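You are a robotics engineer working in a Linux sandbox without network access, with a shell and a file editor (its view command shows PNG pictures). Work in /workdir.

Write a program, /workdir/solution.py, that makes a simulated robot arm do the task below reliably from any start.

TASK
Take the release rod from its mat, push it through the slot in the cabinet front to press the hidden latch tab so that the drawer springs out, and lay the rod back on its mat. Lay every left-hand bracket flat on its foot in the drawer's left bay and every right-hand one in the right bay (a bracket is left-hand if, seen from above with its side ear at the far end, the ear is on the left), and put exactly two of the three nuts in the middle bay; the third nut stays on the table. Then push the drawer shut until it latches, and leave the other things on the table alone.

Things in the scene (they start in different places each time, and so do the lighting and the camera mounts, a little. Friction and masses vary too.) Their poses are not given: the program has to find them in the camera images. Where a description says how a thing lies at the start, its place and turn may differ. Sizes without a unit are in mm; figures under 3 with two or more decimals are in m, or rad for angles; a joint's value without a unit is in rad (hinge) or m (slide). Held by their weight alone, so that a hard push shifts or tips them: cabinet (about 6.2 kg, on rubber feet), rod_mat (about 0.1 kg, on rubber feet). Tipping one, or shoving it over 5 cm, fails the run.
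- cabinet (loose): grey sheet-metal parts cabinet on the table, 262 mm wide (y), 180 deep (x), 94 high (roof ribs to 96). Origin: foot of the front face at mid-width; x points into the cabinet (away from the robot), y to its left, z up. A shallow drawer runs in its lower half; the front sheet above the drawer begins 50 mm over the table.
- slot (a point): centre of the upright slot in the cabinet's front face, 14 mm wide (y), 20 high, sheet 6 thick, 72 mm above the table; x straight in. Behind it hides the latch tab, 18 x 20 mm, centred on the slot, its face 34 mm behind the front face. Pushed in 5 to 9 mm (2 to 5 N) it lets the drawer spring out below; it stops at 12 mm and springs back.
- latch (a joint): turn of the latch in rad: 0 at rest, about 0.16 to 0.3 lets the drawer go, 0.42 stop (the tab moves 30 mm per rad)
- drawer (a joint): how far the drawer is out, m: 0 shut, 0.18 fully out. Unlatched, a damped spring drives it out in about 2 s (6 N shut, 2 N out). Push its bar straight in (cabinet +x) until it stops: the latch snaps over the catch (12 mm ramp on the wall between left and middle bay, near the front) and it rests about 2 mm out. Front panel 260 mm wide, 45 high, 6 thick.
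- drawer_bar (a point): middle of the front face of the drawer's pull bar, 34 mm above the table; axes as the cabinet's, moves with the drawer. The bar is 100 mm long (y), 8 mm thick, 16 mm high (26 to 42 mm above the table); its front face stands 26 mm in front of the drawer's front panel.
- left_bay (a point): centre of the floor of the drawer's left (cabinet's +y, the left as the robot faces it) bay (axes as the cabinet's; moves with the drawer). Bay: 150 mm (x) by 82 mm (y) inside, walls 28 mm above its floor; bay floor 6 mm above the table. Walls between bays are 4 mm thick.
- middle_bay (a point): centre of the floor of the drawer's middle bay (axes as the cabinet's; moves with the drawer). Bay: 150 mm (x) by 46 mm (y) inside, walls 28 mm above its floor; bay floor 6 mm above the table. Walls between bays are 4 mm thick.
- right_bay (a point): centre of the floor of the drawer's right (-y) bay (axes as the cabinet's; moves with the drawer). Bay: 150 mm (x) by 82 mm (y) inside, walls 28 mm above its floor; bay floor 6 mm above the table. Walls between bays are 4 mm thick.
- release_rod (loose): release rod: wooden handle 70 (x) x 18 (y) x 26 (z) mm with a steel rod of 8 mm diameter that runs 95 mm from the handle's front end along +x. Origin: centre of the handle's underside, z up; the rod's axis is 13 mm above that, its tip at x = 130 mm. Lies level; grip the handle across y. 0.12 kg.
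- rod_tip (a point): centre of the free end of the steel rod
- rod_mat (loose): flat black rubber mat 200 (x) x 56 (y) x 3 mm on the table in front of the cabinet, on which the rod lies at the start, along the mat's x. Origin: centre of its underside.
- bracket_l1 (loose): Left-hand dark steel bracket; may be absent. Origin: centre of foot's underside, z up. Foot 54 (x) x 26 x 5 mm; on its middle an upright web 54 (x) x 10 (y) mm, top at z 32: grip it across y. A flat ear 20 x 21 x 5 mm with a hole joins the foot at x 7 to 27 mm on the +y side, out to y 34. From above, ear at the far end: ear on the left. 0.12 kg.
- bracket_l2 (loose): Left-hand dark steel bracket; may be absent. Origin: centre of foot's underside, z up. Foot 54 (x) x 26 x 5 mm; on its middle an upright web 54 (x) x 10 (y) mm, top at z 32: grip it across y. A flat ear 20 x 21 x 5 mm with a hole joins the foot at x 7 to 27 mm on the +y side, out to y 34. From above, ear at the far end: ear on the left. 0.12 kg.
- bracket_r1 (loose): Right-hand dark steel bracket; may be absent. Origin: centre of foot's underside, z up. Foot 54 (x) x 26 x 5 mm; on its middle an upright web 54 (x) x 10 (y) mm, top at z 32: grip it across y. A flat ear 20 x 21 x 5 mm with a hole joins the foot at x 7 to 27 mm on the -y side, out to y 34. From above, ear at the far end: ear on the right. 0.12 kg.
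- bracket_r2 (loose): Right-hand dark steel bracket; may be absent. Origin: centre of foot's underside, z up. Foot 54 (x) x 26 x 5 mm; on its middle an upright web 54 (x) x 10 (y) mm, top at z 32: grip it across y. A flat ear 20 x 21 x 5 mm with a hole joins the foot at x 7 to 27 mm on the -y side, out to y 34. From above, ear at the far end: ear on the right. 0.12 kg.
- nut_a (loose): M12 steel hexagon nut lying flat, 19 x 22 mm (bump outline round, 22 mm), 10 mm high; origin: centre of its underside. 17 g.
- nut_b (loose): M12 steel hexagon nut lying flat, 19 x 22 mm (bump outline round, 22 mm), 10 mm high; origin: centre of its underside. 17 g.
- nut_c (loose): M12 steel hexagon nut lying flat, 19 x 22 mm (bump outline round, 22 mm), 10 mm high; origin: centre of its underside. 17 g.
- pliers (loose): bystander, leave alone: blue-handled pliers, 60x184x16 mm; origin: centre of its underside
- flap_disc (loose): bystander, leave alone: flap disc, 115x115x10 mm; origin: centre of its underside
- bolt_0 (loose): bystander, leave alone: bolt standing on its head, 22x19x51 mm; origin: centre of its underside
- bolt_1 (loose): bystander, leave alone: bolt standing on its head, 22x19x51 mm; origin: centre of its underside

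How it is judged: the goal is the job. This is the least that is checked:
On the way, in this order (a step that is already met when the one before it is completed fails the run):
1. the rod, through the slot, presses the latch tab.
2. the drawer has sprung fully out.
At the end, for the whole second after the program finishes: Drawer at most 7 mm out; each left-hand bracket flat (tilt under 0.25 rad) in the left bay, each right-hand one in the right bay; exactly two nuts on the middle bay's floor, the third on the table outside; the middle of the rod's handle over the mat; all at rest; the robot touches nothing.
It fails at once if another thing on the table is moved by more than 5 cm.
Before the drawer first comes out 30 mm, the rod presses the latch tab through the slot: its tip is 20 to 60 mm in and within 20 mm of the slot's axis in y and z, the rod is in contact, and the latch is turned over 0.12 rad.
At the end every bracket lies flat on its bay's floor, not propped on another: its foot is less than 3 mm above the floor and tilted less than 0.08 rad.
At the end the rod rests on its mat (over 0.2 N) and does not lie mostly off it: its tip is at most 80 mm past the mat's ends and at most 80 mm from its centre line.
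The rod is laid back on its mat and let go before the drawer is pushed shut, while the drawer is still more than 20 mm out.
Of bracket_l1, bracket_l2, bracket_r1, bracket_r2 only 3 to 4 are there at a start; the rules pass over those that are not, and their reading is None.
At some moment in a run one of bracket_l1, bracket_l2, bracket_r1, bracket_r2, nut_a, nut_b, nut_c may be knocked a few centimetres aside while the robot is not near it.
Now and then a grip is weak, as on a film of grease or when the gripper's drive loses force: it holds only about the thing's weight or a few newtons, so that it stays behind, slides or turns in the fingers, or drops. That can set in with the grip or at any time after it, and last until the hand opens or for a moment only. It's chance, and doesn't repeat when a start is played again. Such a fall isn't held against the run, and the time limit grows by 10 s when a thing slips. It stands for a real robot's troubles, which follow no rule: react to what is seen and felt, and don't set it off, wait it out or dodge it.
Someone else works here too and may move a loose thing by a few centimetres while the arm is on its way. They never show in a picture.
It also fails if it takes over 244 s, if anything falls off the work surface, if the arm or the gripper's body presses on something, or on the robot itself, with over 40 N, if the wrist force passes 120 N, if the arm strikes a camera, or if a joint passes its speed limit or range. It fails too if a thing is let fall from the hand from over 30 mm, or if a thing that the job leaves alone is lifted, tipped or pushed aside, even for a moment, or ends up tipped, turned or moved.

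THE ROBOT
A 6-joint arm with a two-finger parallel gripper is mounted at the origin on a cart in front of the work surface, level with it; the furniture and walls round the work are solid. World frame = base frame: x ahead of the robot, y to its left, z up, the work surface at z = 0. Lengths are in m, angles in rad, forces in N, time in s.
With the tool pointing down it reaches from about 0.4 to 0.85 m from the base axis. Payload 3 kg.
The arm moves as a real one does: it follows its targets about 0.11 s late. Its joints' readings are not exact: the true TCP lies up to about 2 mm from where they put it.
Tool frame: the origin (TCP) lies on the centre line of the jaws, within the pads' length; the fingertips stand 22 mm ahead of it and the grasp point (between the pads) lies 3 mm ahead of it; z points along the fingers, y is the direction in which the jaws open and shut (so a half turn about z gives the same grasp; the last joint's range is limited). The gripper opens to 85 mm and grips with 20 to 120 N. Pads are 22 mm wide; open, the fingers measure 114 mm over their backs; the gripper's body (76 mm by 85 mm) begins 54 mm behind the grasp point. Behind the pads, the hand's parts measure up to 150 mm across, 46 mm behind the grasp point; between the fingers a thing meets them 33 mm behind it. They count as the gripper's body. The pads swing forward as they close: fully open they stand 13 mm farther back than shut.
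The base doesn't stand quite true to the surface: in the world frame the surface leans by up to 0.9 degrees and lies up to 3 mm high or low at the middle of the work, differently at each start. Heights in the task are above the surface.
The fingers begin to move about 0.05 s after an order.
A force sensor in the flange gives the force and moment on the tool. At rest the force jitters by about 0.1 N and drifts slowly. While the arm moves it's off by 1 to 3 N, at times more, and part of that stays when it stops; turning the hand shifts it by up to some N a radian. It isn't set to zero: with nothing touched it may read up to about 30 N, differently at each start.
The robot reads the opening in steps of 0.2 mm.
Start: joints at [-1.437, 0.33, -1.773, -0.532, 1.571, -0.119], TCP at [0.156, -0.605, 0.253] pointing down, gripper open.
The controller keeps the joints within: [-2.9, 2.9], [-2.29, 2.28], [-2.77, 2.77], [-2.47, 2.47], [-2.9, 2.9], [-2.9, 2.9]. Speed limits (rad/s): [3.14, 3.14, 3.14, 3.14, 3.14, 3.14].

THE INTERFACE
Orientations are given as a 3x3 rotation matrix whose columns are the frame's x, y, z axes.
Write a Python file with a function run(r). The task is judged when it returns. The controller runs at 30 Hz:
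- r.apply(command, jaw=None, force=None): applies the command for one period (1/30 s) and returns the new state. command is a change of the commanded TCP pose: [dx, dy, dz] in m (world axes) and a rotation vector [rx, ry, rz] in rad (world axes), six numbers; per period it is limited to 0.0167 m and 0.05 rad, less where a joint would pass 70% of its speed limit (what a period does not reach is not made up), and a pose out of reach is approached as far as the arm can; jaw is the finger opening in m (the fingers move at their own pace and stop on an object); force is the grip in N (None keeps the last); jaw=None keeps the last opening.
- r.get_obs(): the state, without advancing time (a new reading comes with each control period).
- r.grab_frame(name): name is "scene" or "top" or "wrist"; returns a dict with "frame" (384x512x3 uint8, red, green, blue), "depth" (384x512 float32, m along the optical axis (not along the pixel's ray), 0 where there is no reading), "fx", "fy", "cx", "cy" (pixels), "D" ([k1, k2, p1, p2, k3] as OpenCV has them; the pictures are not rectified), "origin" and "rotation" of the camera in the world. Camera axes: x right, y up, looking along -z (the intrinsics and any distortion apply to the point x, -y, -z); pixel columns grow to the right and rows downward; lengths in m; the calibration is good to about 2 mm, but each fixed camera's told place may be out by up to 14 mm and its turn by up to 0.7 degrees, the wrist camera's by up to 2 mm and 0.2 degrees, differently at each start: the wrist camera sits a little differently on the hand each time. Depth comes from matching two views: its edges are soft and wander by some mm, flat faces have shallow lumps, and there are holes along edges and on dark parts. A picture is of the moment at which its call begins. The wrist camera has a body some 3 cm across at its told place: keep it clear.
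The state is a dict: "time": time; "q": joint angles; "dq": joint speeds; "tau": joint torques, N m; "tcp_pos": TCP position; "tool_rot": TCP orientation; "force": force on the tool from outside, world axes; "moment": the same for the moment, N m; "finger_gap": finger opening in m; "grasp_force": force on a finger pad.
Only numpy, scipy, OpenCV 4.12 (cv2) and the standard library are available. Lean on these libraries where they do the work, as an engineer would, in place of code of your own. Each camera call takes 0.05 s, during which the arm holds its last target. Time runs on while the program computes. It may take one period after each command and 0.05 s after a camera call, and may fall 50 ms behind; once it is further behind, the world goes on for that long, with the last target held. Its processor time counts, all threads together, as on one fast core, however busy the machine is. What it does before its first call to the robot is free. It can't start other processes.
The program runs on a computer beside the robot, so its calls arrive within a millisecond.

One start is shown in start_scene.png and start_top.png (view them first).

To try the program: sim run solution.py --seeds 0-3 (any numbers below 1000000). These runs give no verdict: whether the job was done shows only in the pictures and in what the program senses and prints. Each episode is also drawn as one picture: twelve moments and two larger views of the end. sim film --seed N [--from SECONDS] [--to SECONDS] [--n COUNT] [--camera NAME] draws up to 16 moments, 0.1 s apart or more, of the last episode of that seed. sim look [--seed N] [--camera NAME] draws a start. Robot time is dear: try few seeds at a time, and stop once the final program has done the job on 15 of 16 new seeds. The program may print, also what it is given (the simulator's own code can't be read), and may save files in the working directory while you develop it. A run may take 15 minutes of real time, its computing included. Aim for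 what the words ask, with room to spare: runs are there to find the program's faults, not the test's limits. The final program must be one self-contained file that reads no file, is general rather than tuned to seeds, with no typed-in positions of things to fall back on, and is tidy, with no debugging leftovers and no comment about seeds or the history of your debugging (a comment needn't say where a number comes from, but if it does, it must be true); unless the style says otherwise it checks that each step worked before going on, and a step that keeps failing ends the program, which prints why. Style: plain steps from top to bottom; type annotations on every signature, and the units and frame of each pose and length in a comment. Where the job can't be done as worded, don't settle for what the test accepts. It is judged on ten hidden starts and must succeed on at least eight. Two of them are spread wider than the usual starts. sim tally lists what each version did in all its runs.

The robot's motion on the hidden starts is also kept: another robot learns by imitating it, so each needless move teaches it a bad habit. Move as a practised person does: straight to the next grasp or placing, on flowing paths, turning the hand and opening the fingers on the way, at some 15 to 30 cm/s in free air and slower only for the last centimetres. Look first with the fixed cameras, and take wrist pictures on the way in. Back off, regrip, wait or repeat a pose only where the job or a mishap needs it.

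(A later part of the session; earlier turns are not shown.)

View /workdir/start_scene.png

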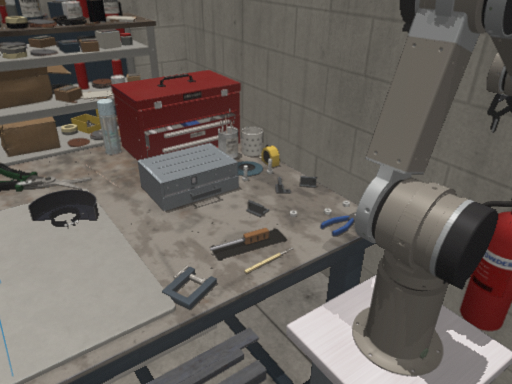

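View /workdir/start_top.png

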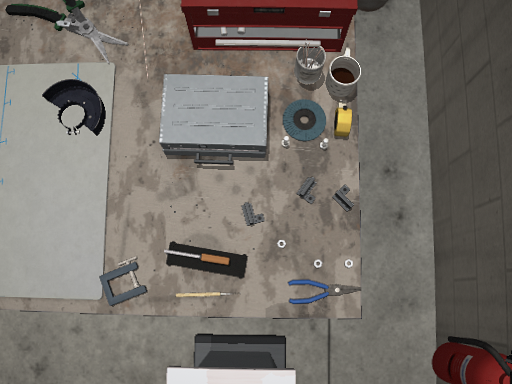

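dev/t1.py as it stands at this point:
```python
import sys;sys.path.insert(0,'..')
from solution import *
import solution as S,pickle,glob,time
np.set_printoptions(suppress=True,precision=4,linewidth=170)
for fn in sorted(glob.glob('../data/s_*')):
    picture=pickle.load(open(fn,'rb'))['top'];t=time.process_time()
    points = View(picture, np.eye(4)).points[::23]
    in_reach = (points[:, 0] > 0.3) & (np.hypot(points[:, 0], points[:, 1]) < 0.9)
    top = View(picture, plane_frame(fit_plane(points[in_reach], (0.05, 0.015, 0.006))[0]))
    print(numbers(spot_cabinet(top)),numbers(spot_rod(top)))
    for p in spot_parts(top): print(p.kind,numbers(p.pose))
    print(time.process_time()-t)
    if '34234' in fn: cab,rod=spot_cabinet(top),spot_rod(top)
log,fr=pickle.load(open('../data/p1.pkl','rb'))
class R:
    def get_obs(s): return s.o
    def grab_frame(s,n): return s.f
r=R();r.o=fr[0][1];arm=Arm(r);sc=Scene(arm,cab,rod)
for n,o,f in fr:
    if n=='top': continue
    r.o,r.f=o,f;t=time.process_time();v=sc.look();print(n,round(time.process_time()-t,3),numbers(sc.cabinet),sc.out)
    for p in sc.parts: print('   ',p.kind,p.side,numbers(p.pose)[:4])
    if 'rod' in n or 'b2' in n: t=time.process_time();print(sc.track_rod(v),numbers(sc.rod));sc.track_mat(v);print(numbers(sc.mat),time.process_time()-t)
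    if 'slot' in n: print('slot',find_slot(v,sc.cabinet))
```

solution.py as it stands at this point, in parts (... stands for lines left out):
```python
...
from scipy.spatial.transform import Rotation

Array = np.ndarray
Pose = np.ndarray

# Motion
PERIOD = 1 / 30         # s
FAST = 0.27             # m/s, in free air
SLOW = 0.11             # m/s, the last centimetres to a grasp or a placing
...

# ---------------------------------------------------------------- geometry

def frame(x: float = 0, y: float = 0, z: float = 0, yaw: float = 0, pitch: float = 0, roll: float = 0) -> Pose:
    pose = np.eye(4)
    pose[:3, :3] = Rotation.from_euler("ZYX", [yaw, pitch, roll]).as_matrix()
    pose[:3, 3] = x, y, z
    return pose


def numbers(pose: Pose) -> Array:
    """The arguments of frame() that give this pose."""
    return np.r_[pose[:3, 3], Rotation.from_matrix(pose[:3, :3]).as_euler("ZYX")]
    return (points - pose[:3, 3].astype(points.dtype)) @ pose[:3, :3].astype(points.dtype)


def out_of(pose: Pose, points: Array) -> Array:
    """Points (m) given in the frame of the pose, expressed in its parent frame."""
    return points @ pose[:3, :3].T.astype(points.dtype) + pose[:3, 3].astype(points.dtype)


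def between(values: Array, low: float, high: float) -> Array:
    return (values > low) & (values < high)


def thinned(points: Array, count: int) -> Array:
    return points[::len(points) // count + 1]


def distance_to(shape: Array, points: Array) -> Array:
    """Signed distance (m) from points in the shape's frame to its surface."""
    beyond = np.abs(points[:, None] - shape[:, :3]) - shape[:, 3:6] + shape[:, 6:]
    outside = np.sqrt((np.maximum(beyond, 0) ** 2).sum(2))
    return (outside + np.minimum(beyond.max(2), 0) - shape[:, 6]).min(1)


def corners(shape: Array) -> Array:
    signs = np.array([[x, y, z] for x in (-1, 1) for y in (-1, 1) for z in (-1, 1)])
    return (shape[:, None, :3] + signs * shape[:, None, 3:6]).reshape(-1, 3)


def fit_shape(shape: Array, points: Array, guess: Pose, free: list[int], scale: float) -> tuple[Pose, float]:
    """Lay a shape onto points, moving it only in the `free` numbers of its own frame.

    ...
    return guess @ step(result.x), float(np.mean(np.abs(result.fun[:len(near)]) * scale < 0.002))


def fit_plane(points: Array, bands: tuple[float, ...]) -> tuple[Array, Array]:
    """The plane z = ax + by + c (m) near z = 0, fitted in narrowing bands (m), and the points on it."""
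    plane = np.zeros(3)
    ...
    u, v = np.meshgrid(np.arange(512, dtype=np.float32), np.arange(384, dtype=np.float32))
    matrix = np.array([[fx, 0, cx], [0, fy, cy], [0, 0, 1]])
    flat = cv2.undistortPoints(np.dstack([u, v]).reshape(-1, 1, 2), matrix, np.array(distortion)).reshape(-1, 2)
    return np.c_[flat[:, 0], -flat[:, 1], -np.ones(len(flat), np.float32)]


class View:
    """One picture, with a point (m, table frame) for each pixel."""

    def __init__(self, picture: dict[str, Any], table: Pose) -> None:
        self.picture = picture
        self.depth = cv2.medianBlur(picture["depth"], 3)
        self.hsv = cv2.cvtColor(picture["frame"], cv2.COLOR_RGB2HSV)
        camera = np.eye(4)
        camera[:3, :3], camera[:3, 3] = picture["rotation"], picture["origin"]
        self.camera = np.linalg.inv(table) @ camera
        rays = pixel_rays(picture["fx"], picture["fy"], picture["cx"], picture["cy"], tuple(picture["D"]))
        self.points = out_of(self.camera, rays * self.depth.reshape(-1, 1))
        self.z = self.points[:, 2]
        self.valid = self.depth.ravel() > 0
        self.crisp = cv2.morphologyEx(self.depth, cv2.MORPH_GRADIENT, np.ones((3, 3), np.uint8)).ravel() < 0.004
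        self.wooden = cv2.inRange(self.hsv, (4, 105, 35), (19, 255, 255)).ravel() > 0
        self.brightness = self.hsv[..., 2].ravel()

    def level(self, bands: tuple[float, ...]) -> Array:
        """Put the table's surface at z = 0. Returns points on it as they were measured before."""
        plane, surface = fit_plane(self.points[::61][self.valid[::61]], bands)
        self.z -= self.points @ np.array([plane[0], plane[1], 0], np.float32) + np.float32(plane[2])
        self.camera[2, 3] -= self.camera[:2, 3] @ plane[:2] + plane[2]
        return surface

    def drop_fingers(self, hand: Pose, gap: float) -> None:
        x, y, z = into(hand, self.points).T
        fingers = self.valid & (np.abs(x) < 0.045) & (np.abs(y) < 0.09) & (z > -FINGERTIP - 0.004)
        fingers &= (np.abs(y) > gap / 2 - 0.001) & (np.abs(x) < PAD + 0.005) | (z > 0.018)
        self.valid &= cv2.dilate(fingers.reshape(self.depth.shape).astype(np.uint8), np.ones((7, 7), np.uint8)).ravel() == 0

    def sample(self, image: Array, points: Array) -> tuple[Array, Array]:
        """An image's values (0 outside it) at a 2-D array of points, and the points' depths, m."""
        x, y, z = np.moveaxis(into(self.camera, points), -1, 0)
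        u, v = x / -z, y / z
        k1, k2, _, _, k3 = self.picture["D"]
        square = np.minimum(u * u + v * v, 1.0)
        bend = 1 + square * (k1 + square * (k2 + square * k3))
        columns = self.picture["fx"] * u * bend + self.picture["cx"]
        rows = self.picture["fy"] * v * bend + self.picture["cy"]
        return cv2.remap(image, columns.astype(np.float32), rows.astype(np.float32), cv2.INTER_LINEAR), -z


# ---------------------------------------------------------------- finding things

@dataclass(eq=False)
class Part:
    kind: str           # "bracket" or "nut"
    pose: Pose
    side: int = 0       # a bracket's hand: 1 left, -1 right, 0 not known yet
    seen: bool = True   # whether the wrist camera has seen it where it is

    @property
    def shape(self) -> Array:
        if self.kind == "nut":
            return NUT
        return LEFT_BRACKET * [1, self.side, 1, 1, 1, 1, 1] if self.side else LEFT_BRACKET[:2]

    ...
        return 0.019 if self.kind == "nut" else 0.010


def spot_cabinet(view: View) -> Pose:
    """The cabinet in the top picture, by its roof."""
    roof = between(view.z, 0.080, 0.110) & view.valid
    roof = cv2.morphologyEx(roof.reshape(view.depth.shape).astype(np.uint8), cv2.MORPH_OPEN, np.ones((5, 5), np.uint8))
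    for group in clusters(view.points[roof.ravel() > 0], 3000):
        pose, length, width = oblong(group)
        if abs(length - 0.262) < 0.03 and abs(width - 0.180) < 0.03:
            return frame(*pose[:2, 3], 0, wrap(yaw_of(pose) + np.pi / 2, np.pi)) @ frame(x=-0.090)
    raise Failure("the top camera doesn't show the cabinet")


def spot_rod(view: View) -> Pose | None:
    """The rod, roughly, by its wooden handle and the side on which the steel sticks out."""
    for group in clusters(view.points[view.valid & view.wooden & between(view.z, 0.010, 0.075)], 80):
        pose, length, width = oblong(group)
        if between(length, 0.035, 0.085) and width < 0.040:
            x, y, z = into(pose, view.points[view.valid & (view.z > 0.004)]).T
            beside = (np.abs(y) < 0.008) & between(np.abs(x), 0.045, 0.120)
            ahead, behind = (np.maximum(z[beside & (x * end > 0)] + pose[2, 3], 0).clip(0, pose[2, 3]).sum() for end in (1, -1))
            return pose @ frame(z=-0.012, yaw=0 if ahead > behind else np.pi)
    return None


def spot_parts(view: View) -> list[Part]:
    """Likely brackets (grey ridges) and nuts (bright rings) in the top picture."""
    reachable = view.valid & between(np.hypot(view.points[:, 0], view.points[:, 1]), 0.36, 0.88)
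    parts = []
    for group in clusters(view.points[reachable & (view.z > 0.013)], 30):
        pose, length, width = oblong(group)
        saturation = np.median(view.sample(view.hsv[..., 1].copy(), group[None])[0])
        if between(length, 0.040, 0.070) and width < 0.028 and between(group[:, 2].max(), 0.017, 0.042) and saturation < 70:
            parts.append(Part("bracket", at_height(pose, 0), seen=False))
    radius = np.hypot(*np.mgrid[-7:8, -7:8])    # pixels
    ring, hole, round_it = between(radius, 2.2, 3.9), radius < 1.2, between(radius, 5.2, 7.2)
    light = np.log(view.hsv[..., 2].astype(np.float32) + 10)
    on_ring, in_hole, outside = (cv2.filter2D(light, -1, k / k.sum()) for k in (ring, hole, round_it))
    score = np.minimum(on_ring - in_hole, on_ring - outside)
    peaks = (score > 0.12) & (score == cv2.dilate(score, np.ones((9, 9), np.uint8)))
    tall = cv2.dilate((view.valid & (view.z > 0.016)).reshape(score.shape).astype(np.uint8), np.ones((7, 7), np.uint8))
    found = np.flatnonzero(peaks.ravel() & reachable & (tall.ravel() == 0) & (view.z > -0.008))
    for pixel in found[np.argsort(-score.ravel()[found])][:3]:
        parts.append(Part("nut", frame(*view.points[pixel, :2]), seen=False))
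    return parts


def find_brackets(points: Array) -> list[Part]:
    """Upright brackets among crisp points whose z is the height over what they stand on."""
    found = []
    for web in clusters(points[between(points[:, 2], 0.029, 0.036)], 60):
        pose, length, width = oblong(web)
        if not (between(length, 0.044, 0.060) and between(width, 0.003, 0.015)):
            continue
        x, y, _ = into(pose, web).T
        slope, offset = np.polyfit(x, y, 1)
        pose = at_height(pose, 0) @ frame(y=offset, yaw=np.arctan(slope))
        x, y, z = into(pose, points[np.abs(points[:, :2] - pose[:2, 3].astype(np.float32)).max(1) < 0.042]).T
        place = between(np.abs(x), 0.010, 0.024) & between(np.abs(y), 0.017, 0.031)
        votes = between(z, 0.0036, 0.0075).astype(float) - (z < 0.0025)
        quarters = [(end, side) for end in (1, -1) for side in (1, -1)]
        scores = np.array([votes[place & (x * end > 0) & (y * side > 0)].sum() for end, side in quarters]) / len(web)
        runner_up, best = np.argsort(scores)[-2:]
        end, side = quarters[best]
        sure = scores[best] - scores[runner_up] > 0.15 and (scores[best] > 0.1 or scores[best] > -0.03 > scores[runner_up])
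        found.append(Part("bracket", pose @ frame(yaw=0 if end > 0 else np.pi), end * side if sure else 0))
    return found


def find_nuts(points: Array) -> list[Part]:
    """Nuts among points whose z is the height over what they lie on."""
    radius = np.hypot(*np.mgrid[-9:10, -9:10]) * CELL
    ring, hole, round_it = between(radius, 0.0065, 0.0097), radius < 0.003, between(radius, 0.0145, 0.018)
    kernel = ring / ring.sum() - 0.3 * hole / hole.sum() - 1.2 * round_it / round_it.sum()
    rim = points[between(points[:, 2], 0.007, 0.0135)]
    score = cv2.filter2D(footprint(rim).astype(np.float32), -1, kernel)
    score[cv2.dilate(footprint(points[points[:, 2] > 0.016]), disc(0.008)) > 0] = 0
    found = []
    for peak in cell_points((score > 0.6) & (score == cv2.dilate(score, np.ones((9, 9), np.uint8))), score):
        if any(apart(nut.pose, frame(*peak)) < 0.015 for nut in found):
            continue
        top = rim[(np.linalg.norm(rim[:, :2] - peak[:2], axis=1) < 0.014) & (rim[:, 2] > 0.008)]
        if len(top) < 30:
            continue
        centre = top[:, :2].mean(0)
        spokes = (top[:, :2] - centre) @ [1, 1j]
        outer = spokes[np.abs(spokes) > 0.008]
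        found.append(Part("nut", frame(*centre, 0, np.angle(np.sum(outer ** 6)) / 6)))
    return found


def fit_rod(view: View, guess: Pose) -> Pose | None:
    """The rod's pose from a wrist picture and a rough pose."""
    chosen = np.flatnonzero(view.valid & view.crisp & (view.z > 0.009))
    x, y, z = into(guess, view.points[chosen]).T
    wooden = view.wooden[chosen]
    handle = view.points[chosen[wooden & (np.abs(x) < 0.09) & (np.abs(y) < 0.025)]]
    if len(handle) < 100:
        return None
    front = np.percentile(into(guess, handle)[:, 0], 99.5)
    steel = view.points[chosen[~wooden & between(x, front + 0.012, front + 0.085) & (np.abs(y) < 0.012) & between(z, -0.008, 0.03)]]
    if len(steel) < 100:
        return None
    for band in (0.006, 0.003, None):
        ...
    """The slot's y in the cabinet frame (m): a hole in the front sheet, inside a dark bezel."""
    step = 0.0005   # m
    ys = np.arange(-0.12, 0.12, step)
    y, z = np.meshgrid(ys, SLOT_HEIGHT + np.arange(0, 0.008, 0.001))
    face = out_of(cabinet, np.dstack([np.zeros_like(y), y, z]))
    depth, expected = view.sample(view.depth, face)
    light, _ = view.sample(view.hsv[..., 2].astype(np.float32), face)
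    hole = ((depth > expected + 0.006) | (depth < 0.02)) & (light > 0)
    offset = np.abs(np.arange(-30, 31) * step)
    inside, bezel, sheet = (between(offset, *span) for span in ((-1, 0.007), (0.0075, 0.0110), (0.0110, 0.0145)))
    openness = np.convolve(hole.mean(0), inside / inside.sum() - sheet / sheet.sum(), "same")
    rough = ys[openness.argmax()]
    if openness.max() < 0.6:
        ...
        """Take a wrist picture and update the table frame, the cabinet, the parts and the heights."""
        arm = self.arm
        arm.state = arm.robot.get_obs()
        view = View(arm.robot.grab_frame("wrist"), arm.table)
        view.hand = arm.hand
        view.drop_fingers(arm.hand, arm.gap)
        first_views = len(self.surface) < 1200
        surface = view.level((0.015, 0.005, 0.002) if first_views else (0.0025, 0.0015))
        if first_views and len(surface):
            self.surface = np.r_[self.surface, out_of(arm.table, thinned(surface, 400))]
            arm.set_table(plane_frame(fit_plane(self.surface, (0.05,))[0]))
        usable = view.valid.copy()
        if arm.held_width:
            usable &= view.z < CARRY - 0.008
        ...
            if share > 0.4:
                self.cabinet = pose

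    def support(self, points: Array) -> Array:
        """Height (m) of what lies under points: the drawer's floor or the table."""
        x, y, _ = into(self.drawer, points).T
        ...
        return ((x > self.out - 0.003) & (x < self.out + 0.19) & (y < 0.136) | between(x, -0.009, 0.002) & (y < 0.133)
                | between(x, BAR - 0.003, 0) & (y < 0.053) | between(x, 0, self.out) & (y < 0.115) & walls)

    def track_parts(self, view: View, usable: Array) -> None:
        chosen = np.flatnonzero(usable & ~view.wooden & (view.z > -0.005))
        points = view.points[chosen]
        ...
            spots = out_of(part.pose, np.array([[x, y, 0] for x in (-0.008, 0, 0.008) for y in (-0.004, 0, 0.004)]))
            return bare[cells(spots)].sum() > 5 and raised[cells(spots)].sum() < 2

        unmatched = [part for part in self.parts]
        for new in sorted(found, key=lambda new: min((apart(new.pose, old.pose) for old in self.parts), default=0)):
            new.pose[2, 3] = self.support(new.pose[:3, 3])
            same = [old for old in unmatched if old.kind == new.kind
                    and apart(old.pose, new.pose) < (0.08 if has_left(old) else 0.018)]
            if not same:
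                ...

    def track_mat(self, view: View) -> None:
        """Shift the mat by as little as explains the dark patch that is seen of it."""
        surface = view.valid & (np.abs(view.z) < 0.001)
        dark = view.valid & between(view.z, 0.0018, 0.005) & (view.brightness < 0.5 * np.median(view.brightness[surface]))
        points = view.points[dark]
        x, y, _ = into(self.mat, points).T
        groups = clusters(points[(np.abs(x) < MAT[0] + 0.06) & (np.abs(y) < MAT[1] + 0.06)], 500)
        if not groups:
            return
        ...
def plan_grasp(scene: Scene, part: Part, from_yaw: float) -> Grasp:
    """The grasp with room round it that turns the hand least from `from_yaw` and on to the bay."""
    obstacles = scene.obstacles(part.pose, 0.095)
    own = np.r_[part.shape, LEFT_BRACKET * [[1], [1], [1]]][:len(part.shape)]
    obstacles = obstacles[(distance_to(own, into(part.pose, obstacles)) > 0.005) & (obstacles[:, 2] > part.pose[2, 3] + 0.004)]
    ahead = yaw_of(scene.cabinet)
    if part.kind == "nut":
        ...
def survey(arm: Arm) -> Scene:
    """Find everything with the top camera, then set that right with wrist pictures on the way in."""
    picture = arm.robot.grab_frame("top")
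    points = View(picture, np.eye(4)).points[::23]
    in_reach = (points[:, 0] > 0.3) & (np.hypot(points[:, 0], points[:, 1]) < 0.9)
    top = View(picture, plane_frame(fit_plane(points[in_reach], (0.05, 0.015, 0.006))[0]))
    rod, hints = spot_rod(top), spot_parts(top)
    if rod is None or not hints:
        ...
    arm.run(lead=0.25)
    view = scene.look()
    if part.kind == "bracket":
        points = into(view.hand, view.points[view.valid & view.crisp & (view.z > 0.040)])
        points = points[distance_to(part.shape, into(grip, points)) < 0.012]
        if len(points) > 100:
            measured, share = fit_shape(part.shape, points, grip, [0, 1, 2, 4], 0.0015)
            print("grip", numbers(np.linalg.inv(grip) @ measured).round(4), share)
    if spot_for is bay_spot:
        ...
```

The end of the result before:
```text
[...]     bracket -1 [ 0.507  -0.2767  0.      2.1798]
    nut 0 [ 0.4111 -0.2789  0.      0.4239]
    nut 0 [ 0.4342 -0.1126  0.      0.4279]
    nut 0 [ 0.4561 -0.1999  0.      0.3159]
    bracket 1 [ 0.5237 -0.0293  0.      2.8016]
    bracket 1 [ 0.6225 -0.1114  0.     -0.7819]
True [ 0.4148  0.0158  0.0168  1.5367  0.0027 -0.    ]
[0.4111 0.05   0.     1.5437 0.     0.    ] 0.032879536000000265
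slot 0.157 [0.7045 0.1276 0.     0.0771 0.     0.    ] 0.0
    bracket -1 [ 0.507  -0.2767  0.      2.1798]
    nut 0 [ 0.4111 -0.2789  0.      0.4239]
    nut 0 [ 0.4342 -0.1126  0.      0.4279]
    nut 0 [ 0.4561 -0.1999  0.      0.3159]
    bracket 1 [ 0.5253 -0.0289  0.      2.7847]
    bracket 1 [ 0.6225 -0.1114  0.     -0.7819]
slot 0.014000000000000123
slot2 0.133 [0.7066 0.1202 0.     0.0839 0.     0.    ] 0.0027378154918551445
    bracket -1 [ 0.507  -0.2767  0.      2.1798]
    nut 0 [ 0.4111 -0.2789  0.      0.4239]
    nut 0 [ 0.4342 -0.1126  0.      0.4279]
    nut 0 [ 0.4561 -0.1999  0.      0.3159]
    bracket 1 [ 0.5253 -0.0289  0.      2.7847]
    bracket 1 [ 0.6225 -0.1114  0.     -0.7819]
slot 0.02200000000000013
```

```bash
cd /workdir; cat > dev/ed.py <<'E'
import re
def sub(old,new,path='/workdir/solution.py'):
    s=open(path).read(); assert s.count(old)==1,(s.count(old),old); open(path,'w').write(s.replace(old,new))
def block(start,end,new,path='/workdir/solution.py'):
    s=open(path).read(); assert s.count(start)==1,(s.count(start),start); i=s.index(start); j=s.index(end,i+1) if end else len(s); open(path,'w').write(s[:i]+new+s[j:])
E
cat > dev/e1.py <<'E'
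from ed import *
sub("Pose = np.ndarray\n","Pose = np.ndarray\n\ncv2.setNumThreads(1)\n")
block("def frame(","def numbers",'''def frame(x: float = 0, y: float = 0, z: float = 0, yaw: float = 0, pitch: float = 0, roll: float = 0) -> Pose:
    pose = np.eye(4)
    pose[:3, :3] = Rotation.from_euler("ZYX", [yaw, pitch, roll]).as_matrix()
    pose[:3, 3] = x, y, z
    return pose


''')
block("def into(","def between",'''def out_of(pose: Pose, points: Array) -> Array:
    """Points (m) given in the frame of the pose, expressed in its parent frame."""
    return cv2.transform(points.reshape(1, -1, 3), pose[:3]).reshape(points.shape) if points.size else points


def into(pose: Pose, points: Array) -> Array:
    """Points (m) expressed in the frame of the pose."""
    return out_of(np.linalg.inv(pose), points)


''')
block("def distance_to(","def corners",'''def distance_to(shape: Array, points: Array) -> Array:
    """Signed distance (m) from points in the shape's frame to its surface."""
    radius = shape[:, 6:]
    beyond = np.abs(points.T[:, None] - shape.T[:3, :, None]) - shape.T[3:6, :, None] + radius
    outside = np.sqrt((np.maximum(beyond, 0) ** 2).sum(0))
    return (outside + np.minimum(beyond.max(0), 0) - radius).min(0)


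''')
block("def fit_shape(","def fit_plane",'''def fit_shape(shape: Array, points: Array, pose: Pose, free: list[int], gates: tuple[float, ...]) -> tuple[Pose, float]:
    """Lay a shape onto points, moving it from `pose` only in the `free` numbers of its own frame.

    Each round uses the points within the next gate (m) of the surface. Also returns the share of
    the points that end within 2 mm of it.
    """
    points = thinned(points, 400).astype(float)
    units = np.array([0.001, 0.001, 0.001, 0.015, 0.015, 0.015])[free]

    def step(values: Array) -> Pose:
        change = np.zeros(6)
        change[free] = values * units
        return frame(*change)

    def misfit(values: Array, near: Array) -> Array:
        return np.r_[distance_to(shape, into(step(values), near)) * 1000, 0.15 * values]

    for gate in gates:
        near = into(pose, points)
        near = near[np.abs(distance_to(shape, near)) < gate]
        if len(near) < 30:
            return pose, 0.0
        result = least_squares(misfit, np.zeros(len(free)), args=(near,), loss="soft_l1", f_scale=gate * 300,
                               x_scale=gate * 500, max_nfev=4)
        pose = pose @ step(result.x)
    return pose, float(np.mean(np.abs(distance_to(shape, into(pose, points))) < 0.002))


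''')
block("class View:","    def sample(",'''class View:
    """One picture, with a point (m, table frame) for each pixel. Pixel masks are flat."""

    def __init__(self, picture: dict[str, Any], table: Pose, hand: Pose) -> None:
        self.picture = picture
        self.hand = hand
        self.depth = cv2.medianBlur(picture["depth"], 3)
        self.hsv = cv2.cvtColor(picture["frame"], cv2.COLOR_RGB2HSV)
        camera = np.eye(4)
        camera[:3, :3], camera[:3, 3] = picture["rotation"], picture["origin"]
        self.camera = np.linalg.inv(table) @ camera
        rays = pixel_rays(picture["fx"], picture["fy"], picture["cx"], picture["cy"], tuple(picture["D"]))
        self.points = out_of(self.camera, cv2.multiply(rays, cv2.merge([self.depth] * 3))).reshape(-1, 3)
        self.z = self.points[:, 2].copy()
        self.valid = self.depth.ravel() > 0
        self.crisp = cv2.morphologyEx(self.depth, cv2.MORPH_GRADIENT, np.ones((3, 3), np.uint8)).ravel() < 0.004
        self.wooden = cv2.inRange(self.hsv, (4, 105, 35), (19, 255, 255)).ravel() > 0

    def where(self, mask: Array, every: int = 1) -> Array:
        """The points of the valid pixels in a mask."""
        return self.points.take(np.flatnonzero(mask & self.valid)[::every], axis=0)

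    def level(self, bands: tuple[float, ...]) -> Array:
        """Put the table's surface at z = 0. Returns points on it as they were measured before."""
        plane, surface = fit_plane(self.where(self.valid, 97), bands)
        shear = np.eye(4)
        shear[2] -= plane[0], plane[1], 0, plane[2]
        self.points, self.camera = out_of(shear, self.points), shear @ self.camera
        self.z = self.points[:, 2].copy()
        return surface

    def drop_fingers(self, gap: float) -> None:
        close = np.flatnonzero(self.valid & (self.depth.ravel() < 0.175))
        x, y, z = np.ascontiguousarray(into(self.hand, self.points.take(close, axis=0)).T)
        pads = (np.abs(x) < PAD + 0.005) & between(np.abs(y), gap / 2 - 0.001, gap / 2 + 0.03) & (z > -FINGERTIP - 0.004)
        links = (np.abs(x) < 0.03) & (np.abs(y) < 0.09) & (z > 0.014)
        fingers = np.zeros(self.depth.shape, np.uint8)
        fingers.ravel()[close[pads | links]] = 1
        self.valid &= cv2.dilate(fingers, np.ones((7, 7), np.uint8)).ravel() == 0

    def heights_at(self, points: Array) -> Array:
        """The z (m) that the camera sees in the direction of each point; NaN where it sees nothing."""
        pixels, inside, _ = self.pixels(points)
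        return np.where(inside & self.valid[pixels], self.z[pixels], np.nan)

    def pixels(self, points: Array) -> tuple[Array, Array, Array]:
        """For points: the flat pixel index, whether it is in the picture, and the depth, m."""
        ahead = into(self.camera, points).astype(float) * [1, -1, -1]
        picture, (rows, columns) = self.picture, self.depth.shape
        matrix = np.array([[picture["fx"], 0, picture["cx"]], [0, picture["fy"], picture["cy"]], [0, 0, 1]])
        u, v = cv2.projectPoints(ahead, np.zeros(3), np.zeros(3), matrix, picture["D"])[0].reshape(-1, 2).round().T
        inside = between(u, -1, columns) & between(v, -1, rows) & (np.hypot(*ahead.T[:2]) < ahead[:, 2])
        return np.where(inside, v * columns + u, 0).astype(int), inside, ahead[:, 2]


''')
block("    def sample(","# ---------------------------------------------------------------- finding","")
sub("return np.c_[flat[:, 0], -flat[:, 1], -np.ones(len(flat), np.float32)]","return np.c_[flat[:, 0], -flat[:, 1], -np.ones(len(flat), np.float32)].reshape(384, 512, 3)")
block("def spot_cabinet(","def fit_rod(",'''def spot_cabinet(view: View) -> Pose:
    """The cabinet in the top picture, by its roof."""
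    roof = between(view.z, 0.080, 0.110).reshape(view.depth.shape).astype(np.uint8)
    roof = cv2.morphologyEx(roof, cv2.MORPH_OPEN, np.ones((5, 5), np.uint8))
    for group in clusters(view.where(roof.ravel() > 0), 3000):
        pose, length, width = oblong(group)
        if abs(length - 0.262) < 0.03 and abs(width - 0.180) < 0.03:
            return frame(*pose[:2, 3], 0, wrap(yaw_of(pose) + np.pi / 2, np.pi)) @ frame(x=-0.090)
    raise Failure("the top camera doesn't show the cabinet")


def spot_rod(view: View) -> Pose | None:
    """The rod, roughly, by its wooden handle and the end at which the steel sticks out."""
    for group in clusters(view.where(view.wooden & between(view.z, 0.010, 0.075)), 80):
        pose, length, width = oblong(group)
        if between(length, 0.035, 0.085) and width < 0.040:
            pose = pose @ frame(z=-0.012)
            shaft = np.linspace([0.045, 0, 0.004], [0.120, 0, 0.004], 30)
            ends = [pose, pose @ frame(yaw=np.pi)]
            return max(ends, key=lambda end: np.nansum(np.minimum(view.heights_at(out_of(end, shaft)), pose[2, 3])))
    return None


def spot_parts(view: View) -> list[Part]:
    """Likely brackets (grey ridges) and nuts (bright rings) in the top picture."""
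    x, y, _ = view.points.T
    reachable = view.valid & between(x * x + y * y, 0.36 ** 2, 0.88 ** 2)
    parts = []
    for group in clusters(view.where(reachable & between(view.z, 0.013, 0.2)), 30):
        pose, length, width = oblong(group)
        if between(length, 0.040, 0.070) and width < 0.028 and between(group[:, 2].max(), 0.017, 0.042):
            if np.median(view.hsv.reshape(-1, 3)[view.pixels(group)[0], 1]) < 70:
                parts.append(Part("bracket", at_height(pose, 0), seen=False))
    light = np.log(view.hsv[..., 2].astype(np.float32) + 10)
    ring = np.zeros((9, 9), np.uint8)
    cv2.circle(ring, (4, 4), 3, 1)
    radius = np.hypot(*np.mgrid[-7:8, -7:8])    # pixels
    round_it = between(radius, 5.2, 7.2)
    on_ring = (cv2.filter2D(light, -1, ring / ring.sum()) + cv2.erode(light, ring)) / 2
    score = on_ring - np.maximum(light, cv2.filter2D(light, -1, round_it / round_it.sum()))
    peaks = (score > 0.08) & (score == cv2.dilate(score, np.ones((9, 9), np.uint8)))
    tall = cv2.dilate((view.valid & (view.z > 0.016)).reshape(score.shape).astype(np.uint8), np.ones((7, 7), np.uint8))
    found = np.flatnonzero(peaks.ravel() & reachable & (tall.ravel() == 0) & (view.z > -0.008))
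    for pixel in found[np.argsort(-score.ravel()[found])][:3]:
        parts.append(Part("nut", frame(*view.points[pixel, :2]), seen=False))
    return parts


def find_brackets(view: View, points: Array, support: Callable[[Array], Array]) -> list[Part]:
    """Upright brackets among crisp points whose z is the height over their support."""
    quarters = [(end, side) for end in (1, -1) for side in (1, -1)]
    ear = np.array([[x, y, 0.005] for x in np.linspace(0.010, 0.024, 5) for y in np.linspace(0.017, 0.031, 5)])
    found = []
    for web in clusters(points[between(points[:, 2], 0.029, 0.036)], 60):
        pose, length, width = oblong(web)
        if not (between(length, 0.044, 0.060) and between(width, 0.003, 0.015)):
            continue
        x, y, _ = into(pose, web).T
        slope, offset = np.polyfit(x, y, 1)
        pose = at_height(pose, support(pose[:3, 3])) @ frame(y=offset, yaw=np.arctan(slope))
        places = np.concatenate([ear * [end, side, 1] for end, side in quarters])
        z = view.heights_at(out_of(pose, places)).reshape(4, -1) - pose[2, 3]
        scores = between(z, 0.0036, 0.0075).mean(1) - (z < 0.0025).mean(1)
        runner_up, best = np.argsort(scores)[-2:]
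        end, side = quarters[best]
        sure = scores[best] > -0.1 and scores[runner_up] < (0.1 if scores[best] > 0.5 else -0.3)
        found.append(Part("bracket", pose @ frame(yaw=0 if end > 0 else np.pi), end * side if sure else 0))
    return found


def find_nuts(view: View, points: Array, support: Callable[[Array], Array]) -> list[Part]:
    """Nuts in full view among points whose z is the height over their support."""
    radius = np.hypot(*np.mgrid[-5:6, -5:6]) * CELL
    ring, hole = between(radius, 0.0065, 0.0097), radius < 0.003
    rim = points[between(points[:, 2], 0.007, 0.0135)]
    score = cv2.filter2D(footprint(rim).astype(np.float32), -1, ring / ring.sum() - 0.3 * hole / hole.sum())
    circle = np.array([[np.cos(angle), np.sin(angle), 0] for angle in np.arange(24) * np.pi / 12])
    found = []
    for peak in cell_points((score > 0.72) & (score == cv2.dilate(score, np.ones((9, 9), np.uint8))), score):
        if any(apart(nut.pose, frame(*peak)) < 0.015 for nut in found):
            continue
        top = rim[(np.abs(rim[:, 0] - peak[0]) < 0.014) & (np.abs(rim[:, 1] - peak[1]) < 0.014) & (rim[:, 2] > 0.008)]
        if len(top) < 30:
            continue
        centre = np.r_[top[:, :2].mean(0), support(peak) + 0.010]
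        on_rim, round_it = (view.heights_at(centre + size * circle) - support(peak) for size in (0.008, 0.016))
        if between(on_rim, 0.005, 0.0135).mean() > 0.9 and between(round_it, 0.007, 0.0135).mean() < 0.2 and (round_it < 0.005).mean() > 0.4:
            spokes = (top[:, :2] - centre[:2]) @ [1, 1j]
            outer = spokes[between(np.abs(spokes), 0.008, 0.0125)]
            found.append(Part("nut", frame(*centre[:2], support(peak), np.angle(np.sum(outer ** 6)) / 6)))
    return found


''')
block("    chosen = np.flatnonzero(view.valid & view.crisp & (view.z > 0.009))","    if len(steel) < 100",'''    raised = view.crisp & (view.z > 0.009)
    handle, steel = view.where(raised & view.wooden, 2), view.where(raised & ~view.wooden, 2)
    x, y, _ = into(guess, handle).T
    mine = (np.abs(x) < 0.09) & (np.abs(y) < 0.025)
    if mine.sum() < 100:
        return None
    handle, front = handle[mine], np.percentile(x[mine], 99.5)
    x, y, z = into(guess, steel).T
    steel = steel[between(x, front + 0.012, front + 0.085) & (np.abs(y) < 0.012) & between(z, -0.008, 0.03)]
''')
block("    y, z = np.meshgrid(ys, SLOT","    offset = np.abs",'''    y, z = np.meshgrid(ys, SLOT_HEIGHT + np.arange(0, 0.008, 0.0015))
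    pixels, inside, expected = view.pixels(out_of(cabinet, np.c_[np.zeros(y.size), y.ravel(), z.ravel()]))
    depth = view.depth.ravel()[pixels]
    hole = (inside & ((depth > expected + 0.006) | (depth == 0))).reshape(y.shape)
    light = view.hsv.reshape(-1, 3)[pixels, 2].reshape(y.shape)
''')
sub("inside, bezel, sheet = (","slot, bezel, sheet = (");sub("inside / inside.sum() - sheet","slot / slot.sum() - sheet")
block("        view = View(arm.robot.grab_frame(\"wrist\")","        first_views =",'''        view = View(arm.robot.grab_frame("wrist"), arm.table, arm.hand)
        view.drop_fingers(arm.gap)
''')
block("        usable = view.valid.copy()","    def support(",'''        if not arm.held_width:
            tops = view.where(view.crisp, 2)
            self.heights[cells(tops)] = tops[:, 2]
        self.track_cabinet(view)
        self.track_parts(view)
        return view

    def track_cabinet(self, view: View) -> None:
        points = view.where(view.crisp & between(view.z, 0.016, 0.090), 3)
        x, y, z = into(self.cabinet, points).T
        panel = x[between(z, 0.044, 0.0495) & between(x, -TRAVEL - 0.03, 0) & between(np.abs(y), 0.04, 0.12)]
        if len(panel) > 25:
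            self.out = float(np.clip(-np.median(panel) - 0.003, 0, TRAVEL + 0.01))
        shape = np.r_[CABINET, DRAWER - [self.out, 0, 0, 0, 0, 0, 0]]
        near = between(x, -self.out - 0.05, 0.20) & (np.abs(y) < 0.15) & ((z < 0.052) | (x > -0.02))
        if near.sum() > 500:
            pose, share = fit_shape(shape, points[near], self.cabinet, [0, 1, 3], (0.010, 0.003))
            if share > 0.4:
                self.cabinet = pose

''')
block("    def track_parts(","        unmatched = [",'''    def track_parts(self, view: View) -> None:
        chosen = np.flatnonzero(view.valid & ~view.wooden & between(view.z, 0.0072, 0.045))
        chosen = chosen[~self.furniture(view.points.take(chosen, axis=0))]
        points = view.points.take(chosen, axis=0)
        points[:, 2] -= self.support(points)
        found = find_brackets(view, points[view.crisp[chosen]], self.support) + find_nuts(view, points, self.support)

        def has_left(part: Part) -> bool:
            tops = np.array([[x, y, 0.008] for x in (-0.008, 0, 0.008) for y in (-0.004, 0, 0.004)])
            return (view.heights_at(out_of(part.pose, tops)) < part.pose[2, 3] + 0.004).sum() > 7

''')
sub("            new.pose[2, 3] = self.support(new.pose[:3, 3])\n","")
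sub("unmatched = [part for part in self.parts]","unmatched = list(self.parts)")
block("        surface = view.valid & (np.abs(view.z)","        x, y, _ = into(self.mat",'''        brightness = view.hsv[..., 2].ravel()
        points = view.where(between(view.z, 0.0018, 0.005) & (brightness < 0.5 * np.percentile(brightness[::97], 75)), 2)
''')
sub("MAT[1] + 0.06)], 500)","MAT[1] + 0.06)], 250)")
sub("View(picture, np.eye(4)).points[::23]","View(picture, np.eye(4), arm.hand).points[::23]")
sub("(0.05, 0.015, 0.006))[0]))","(0.05, 0.015, 0.006))[0]), arm.hand)")
sub("view.points[view.valid & view.crisp & (view.z > 0.040)])","view.where(view.crisp & (view.z > 0.040), 3))")
sub("[0, 1, 2, 4], 0.0015)","[0, 1, 2, 4], (0.012, 0.003))")
sub("""    own = np.r_[part.shape, LEFT_BRACKET * [[1], [1], [1]]][:len(part.shape)]
""","");sub("distance_to(own, into(part.pose, obstacles))","distance_to(part.shape, into(part.pose, obstacles))")
E
cd dev; python3 e1.py; sed -i 's/np.eye(4))/np.eye(4),None)/; s/0.006))\[0\]))/0.006))[0]),None)/' t1.py; sed -i "s/^    for p in sc.parts: print('   '.*/    print('     ',[(p.kind[0],p.side,*numbers(p.pose)[[0,1,3]].round(3).tolist()) for p in sc.parts])/" t1.py; OMP_NUM_THREADS=1 python3 t1.py;  python3 -m cProfile -s tottime t1.py | grep -A25 tottime
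```

```text
[0.697  0.1338 0.     0.0939 0.     0.    ] [0.408  0.0343 0.0098 1.5554 0.     0.    ]
bracket [ 0.5013 -0.26    0.     -0.9447  0.      0.    ]
bracket [ 0.5152 -0.0134  0.     -0.2901  0.      0.    ]
bracket [ 0.6169 -0.096   0.     -0.7897  0.      0.    ]
nut [0.7325 0.4266 0.     0.     0.     0.    ]
nut [ 0.427  -0.0966  0.      0.      0.      0.    ]
nut [ 0.4479 -0.1847  0.      0.      0.      0.    ]
0.11054556299999996
[ 0.7197  0.0657  0.     -0.1098  0.      0.    ] [0.4222 0.0513 0.0107 1.5724 0.     0.    ]
bracket [ 0.4437 -0.2464  0.     -0.7679  0.      0.    ]
bracket [ 0.5408 -0.0825  0.      0.2639  0.      0.    ]
bracket [ 0.6348 -0.2763  0.      0.5406  0.      0.    ]
nut [ 0.4258 -0.1539  0.      0.      0.      0.    ]
nut [0.7555 0.4088 0.     0.     0.     0.    ]
nut [ 0.4314 -0.0722  0.      0.      0.      0.    ]
0.08070504100000009
[ 0.7109  0.0746  0.     -0.0862  0.      0.    ] [0.4192 0.0335 0.0105 1.3687 0.     0.    ]
bracket [ 0.5057 -0.2874  0.      0.4856  0.      0.    ]
bracket [ 0.5987 -0.1954  0.     -0.7091  0.      0.    ]
bracket [ 0.6166 -0.1051  0.      0.3754  0.      0.    ]
bracket [ 0.6717 -0.258   0.     -1.4879  0.      0.    ]
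nut [ 0.4266 -0.0835  0.      0.      0.      0.    ]
nut [ 0.4653 -0.2195  0.      0.      0.      0.    ]
nut [0.3626 0.2521 0.     0.     0.     0.    ]
0.13078111400000003
mv 0.439 [0.697  0.1338 0.     0.0939 0.     0.    ] 0.002
      [('b', -1, 0.507, -0.281, 2.175), ('n', 0, 0.414, -0.28, 0.404), ('n', 0, 0.437, -0.114, 0.307), ('n', 0, 0.456, -0.202, 0.362)]
mv 0.224 [0.697  0.1338 0.     0.0939 0.     0.    ] 0.002
      [('b', -1, 0.507, -0.279, 2.184), ('n', 0, 0.414, -0.279, 0.388), ('n', 0, 0.436, -0.114, 0.448), ('n', 0, 0.456, -0.201, 0.469)]
far 0.115 [0.697  0.1338 0.     0.0939 0.     0.    ] 0.002
      [('b', -1, 0.507, -0.277, 2.175), ('n', 0, 0.414, -0.279, 0.388), ('n', 0, 0.436, -0.113, 0.369), ('n', 0, 0.457, -0.201, 0.389), ('b', 1, 0.525, -0.033, 2.766)]
mv 0.028 [0.697  0.1338 0.     0.0939 0.     0.    ] 0.002
      [('b', -1, 0.507, -0.277, 2.18), ('n', 0, 0.412, -0.278, 0.469), ('n', 0, 0.436, -0.113, 0.369), ('n', 0, 0.456, -0.2, 0.326), ('b', 1, 0.524, -0.032, 2.787)]
b2 .14 0.019 [0.697  0.1338 0.     0.0939 0.     0.    ] 0.002
      [('b', -1, 0.507, -0.277, 2.18), ('n', 0, 0.412, -0.278, 0.469), ('n', 0, 0.436, -0.113, 0.369), ('n', 0, 0.456, -0.2, 0.326), ('b', 1, 0.524, -0.029, 2.819), ('b', 1, 0.625, -0.114, -0.777)]
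False [0.408  0.0343 0.0098 1.5554 0.     0.    ]
[0.4118 0.0517 0.     1.5325 0.     0.    ] 0.007385714999999848
mv 0.019 [0.697  0.1338 0.     0.0939 0.     0.    ] 0.002
      [('b', -1, 0.507, -0.277, 2.18), ('n', 0, 0.412, -0.278, 0.469), ('n', 0, 0.436, -0.113, 0.369), ('n', 0, 0.456, -0.2, 0.326), ('b', 1, 0.524, -0.029, 2.809), ('b', 1, 0.622, -0.111, -0.782)]
b2 .08 0.034 [0.697  0.1338 0.     0.0939 0.     0.    ] 0.002
      [('b', -1, 0.507, -0.277, 2.18), ('n', 0, 0.412, -0.278, 0.469), ('n', 0, 0.436, -0.113, 0.369), ('n', 0, 0.456, -0.2, 0.326), ('b', 1, 0.524, -0.029, 2.801), ('b', 1, 0.622, -0.111, -0.782)]
False [0.408  0.0343 0.0098 1.5554 0.     0.    ]
[0.415  0.0514 0.     1.5454 0.     0.    ] 0.012641554
nuts 0.025 [0.697  0.1338 0.     0.0939 0.     0.    ] 0.002
      [('b', -1, 0.507, -0.277, 2.18), ('n', 0, 0.411, -0.279, 0.432), ('n', 0, 0.435, -0.113, 0.462), ('n', 0, 0.456, -0.2, 0.326), ('b', 1, 0.524, -0.029, 2.801), ('b', 1, 0.622, -0.111, -0.782)]
nut 0.019 [0.697  0.1338 0.     0.0939 0.     0.    ] 0.002
      [('b', -1, 0.507, -0.277, 2.18), ('n', 0, 0.411, -0.279, 0.432), ('n', 0, 0.434, -0.113, 0.428), ('n', 0, 0.456, -0.2, 0.326), ('b', 1, 0.524, -0.029, 2.801), ('b', 1, 0.622, -0.111, -0.782)]
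rod .15 0.031 [0.697  0.1338 0.     0.0939 0.     0.    ] 0.002
      [('b', -1, 0.507, -0.277, 2.18), ('n', 0, 0.411, -0.279, 0.432), ('n', 0, 0.434, -0.113, 0.428), ('n', 0, 0.456, -0.2, 0.326), ('b', 1, 0.524, -0.029, 2.801), ('b', 1, 0.622, -0.111, -0.782)]
True [0.4146 0.0148 0.0169 1.5394 0.0029 0.    ]
[0.4104 0.05   0.     1.5438 0.     0.    ] 0.023297541000000255
rod .09 0.017 [0.697  0.1338 0.     0.0939 0.     0.    ] 0.002
      [('b', -1, 0.507, -0.277, 2.18), ('n', 0, 0.411, -0.279, 0.432), ('n', 0, 0.434, -0.113, 0.428), ('n', 0, 0.456, -0.2, 0.326), ('b', 1, 0.524, -0.029, 2.801), ('b', 1, 0.622, -0.111, -0.782)]
True [0.4153 0.0158 0.0169 1.5422 0.0036 0.    ]
[0.411 0.05  0.    1.542 0.    0.   ] 0.018076037999999794
slot 0.047 [0.705  0.1269 0.     0.0826 0.     0.    ] 0.0
      [('b', -1, 0.507, -0.277, 2.18), ('n', 0, 0.411, -0.279, 0.432), ('n', 0, 0.434, -0.113, 0.428), ('n', 0, 0.456, -0.2, 0.326), ('b', 1, 0.525, -0.029, 2.785), ('b', 1, 0.622, -0.111, -0.782)]
slot 0.015000000000000124
slot2 0.046 [0.7068 0.12   0.     0.0845 0.     0.    ] 0.003209840040653944
      [('b', -1, 0.507, -0.277, 2.18), ('n', 0, 0.411, -0.279, 0.432), ('n', 0, 0.434, -0.113, 0.428), ('n', 0, 0.456, -0.2, 0.326), ('b', 1, 0.525, -0.029, 2.785), ('b', 1, 0.622, -0.111, -0.782)]
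slot 0.02200000000000013
   ncalls  tottime  percall  cumtime  percall filename:lineno(function)
        4    0.121    0.030    0.121    0.030 {built-in method _pickle.load}
       19    0.121    0.006    0.121    0.006 {filter2D}
    88/85    0.111    0.001    0.116    0.001 {built-in method _imp.create_dynamic}
       19    0.100    0.005    0.100    0.005 {multiply}
      488    0.063    0.000    0.063    0.000 {built-in method marshal.loads}
      967    0.056    0.000    0.056    0.000 {method 'read' of '_io.BufferedReader' objects}
      540    0.056    0.000    0.056    0.000 {transform}
        2    0.041    0.020    0.041    0.020 {undistortPoints}
     1487    0.028    0.000    0.028    0.000 {method 'reduce' of 'numpy.ufunc' objects}
      159    0.024    0.000    0.024    0.000 {projectPoints}
       40    0.023    0.001    0.023    0.001 {built-in method builtins.compile}
      140    0.022    0.000    0.022    0.000 {method 'nonzero' of 'numpy.ndarray' objects}
    88/56    0.021    0.000    0.322    0.006 {built-in method _imp.exec_dynamic}
      345    0.018    0.000    0.026    0.000 solution.py:89(frame)
        2    0.017    0.008    0.017    0.008 _shape_base_impl.py:676(dstack)
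      968    0.015    0.000    0.015    0.000 {built-in method _io.open_code}
       23    0.013    0.001    0.013    0.001 {morphologyEx}
     2593    0.013    0.000    0.013    0.000 {built-in method posix.stat}
      300    0.013    0.000    0.016    0.000 _index_tricks_impl.py:344(__getitem__)
  715/677    0.013    0.000    0.043    0.000 {built-in method builtins.__build_class__}
       70    0.013    0.000    0.035    0.001 solution.py:138(distance_to)
  697/112    0.012    0.000    0.034    0.000 _parser.py:511(_parse)
      759    0.012    0.000    0.012    0.000 solution.py:130(between)
        6    0.012    0.002    0.012    0.002 {fitLine}
      178    0.011    0.000    0.011    0.000 {method 'take' of 'numpy.ndarray' objects}
```

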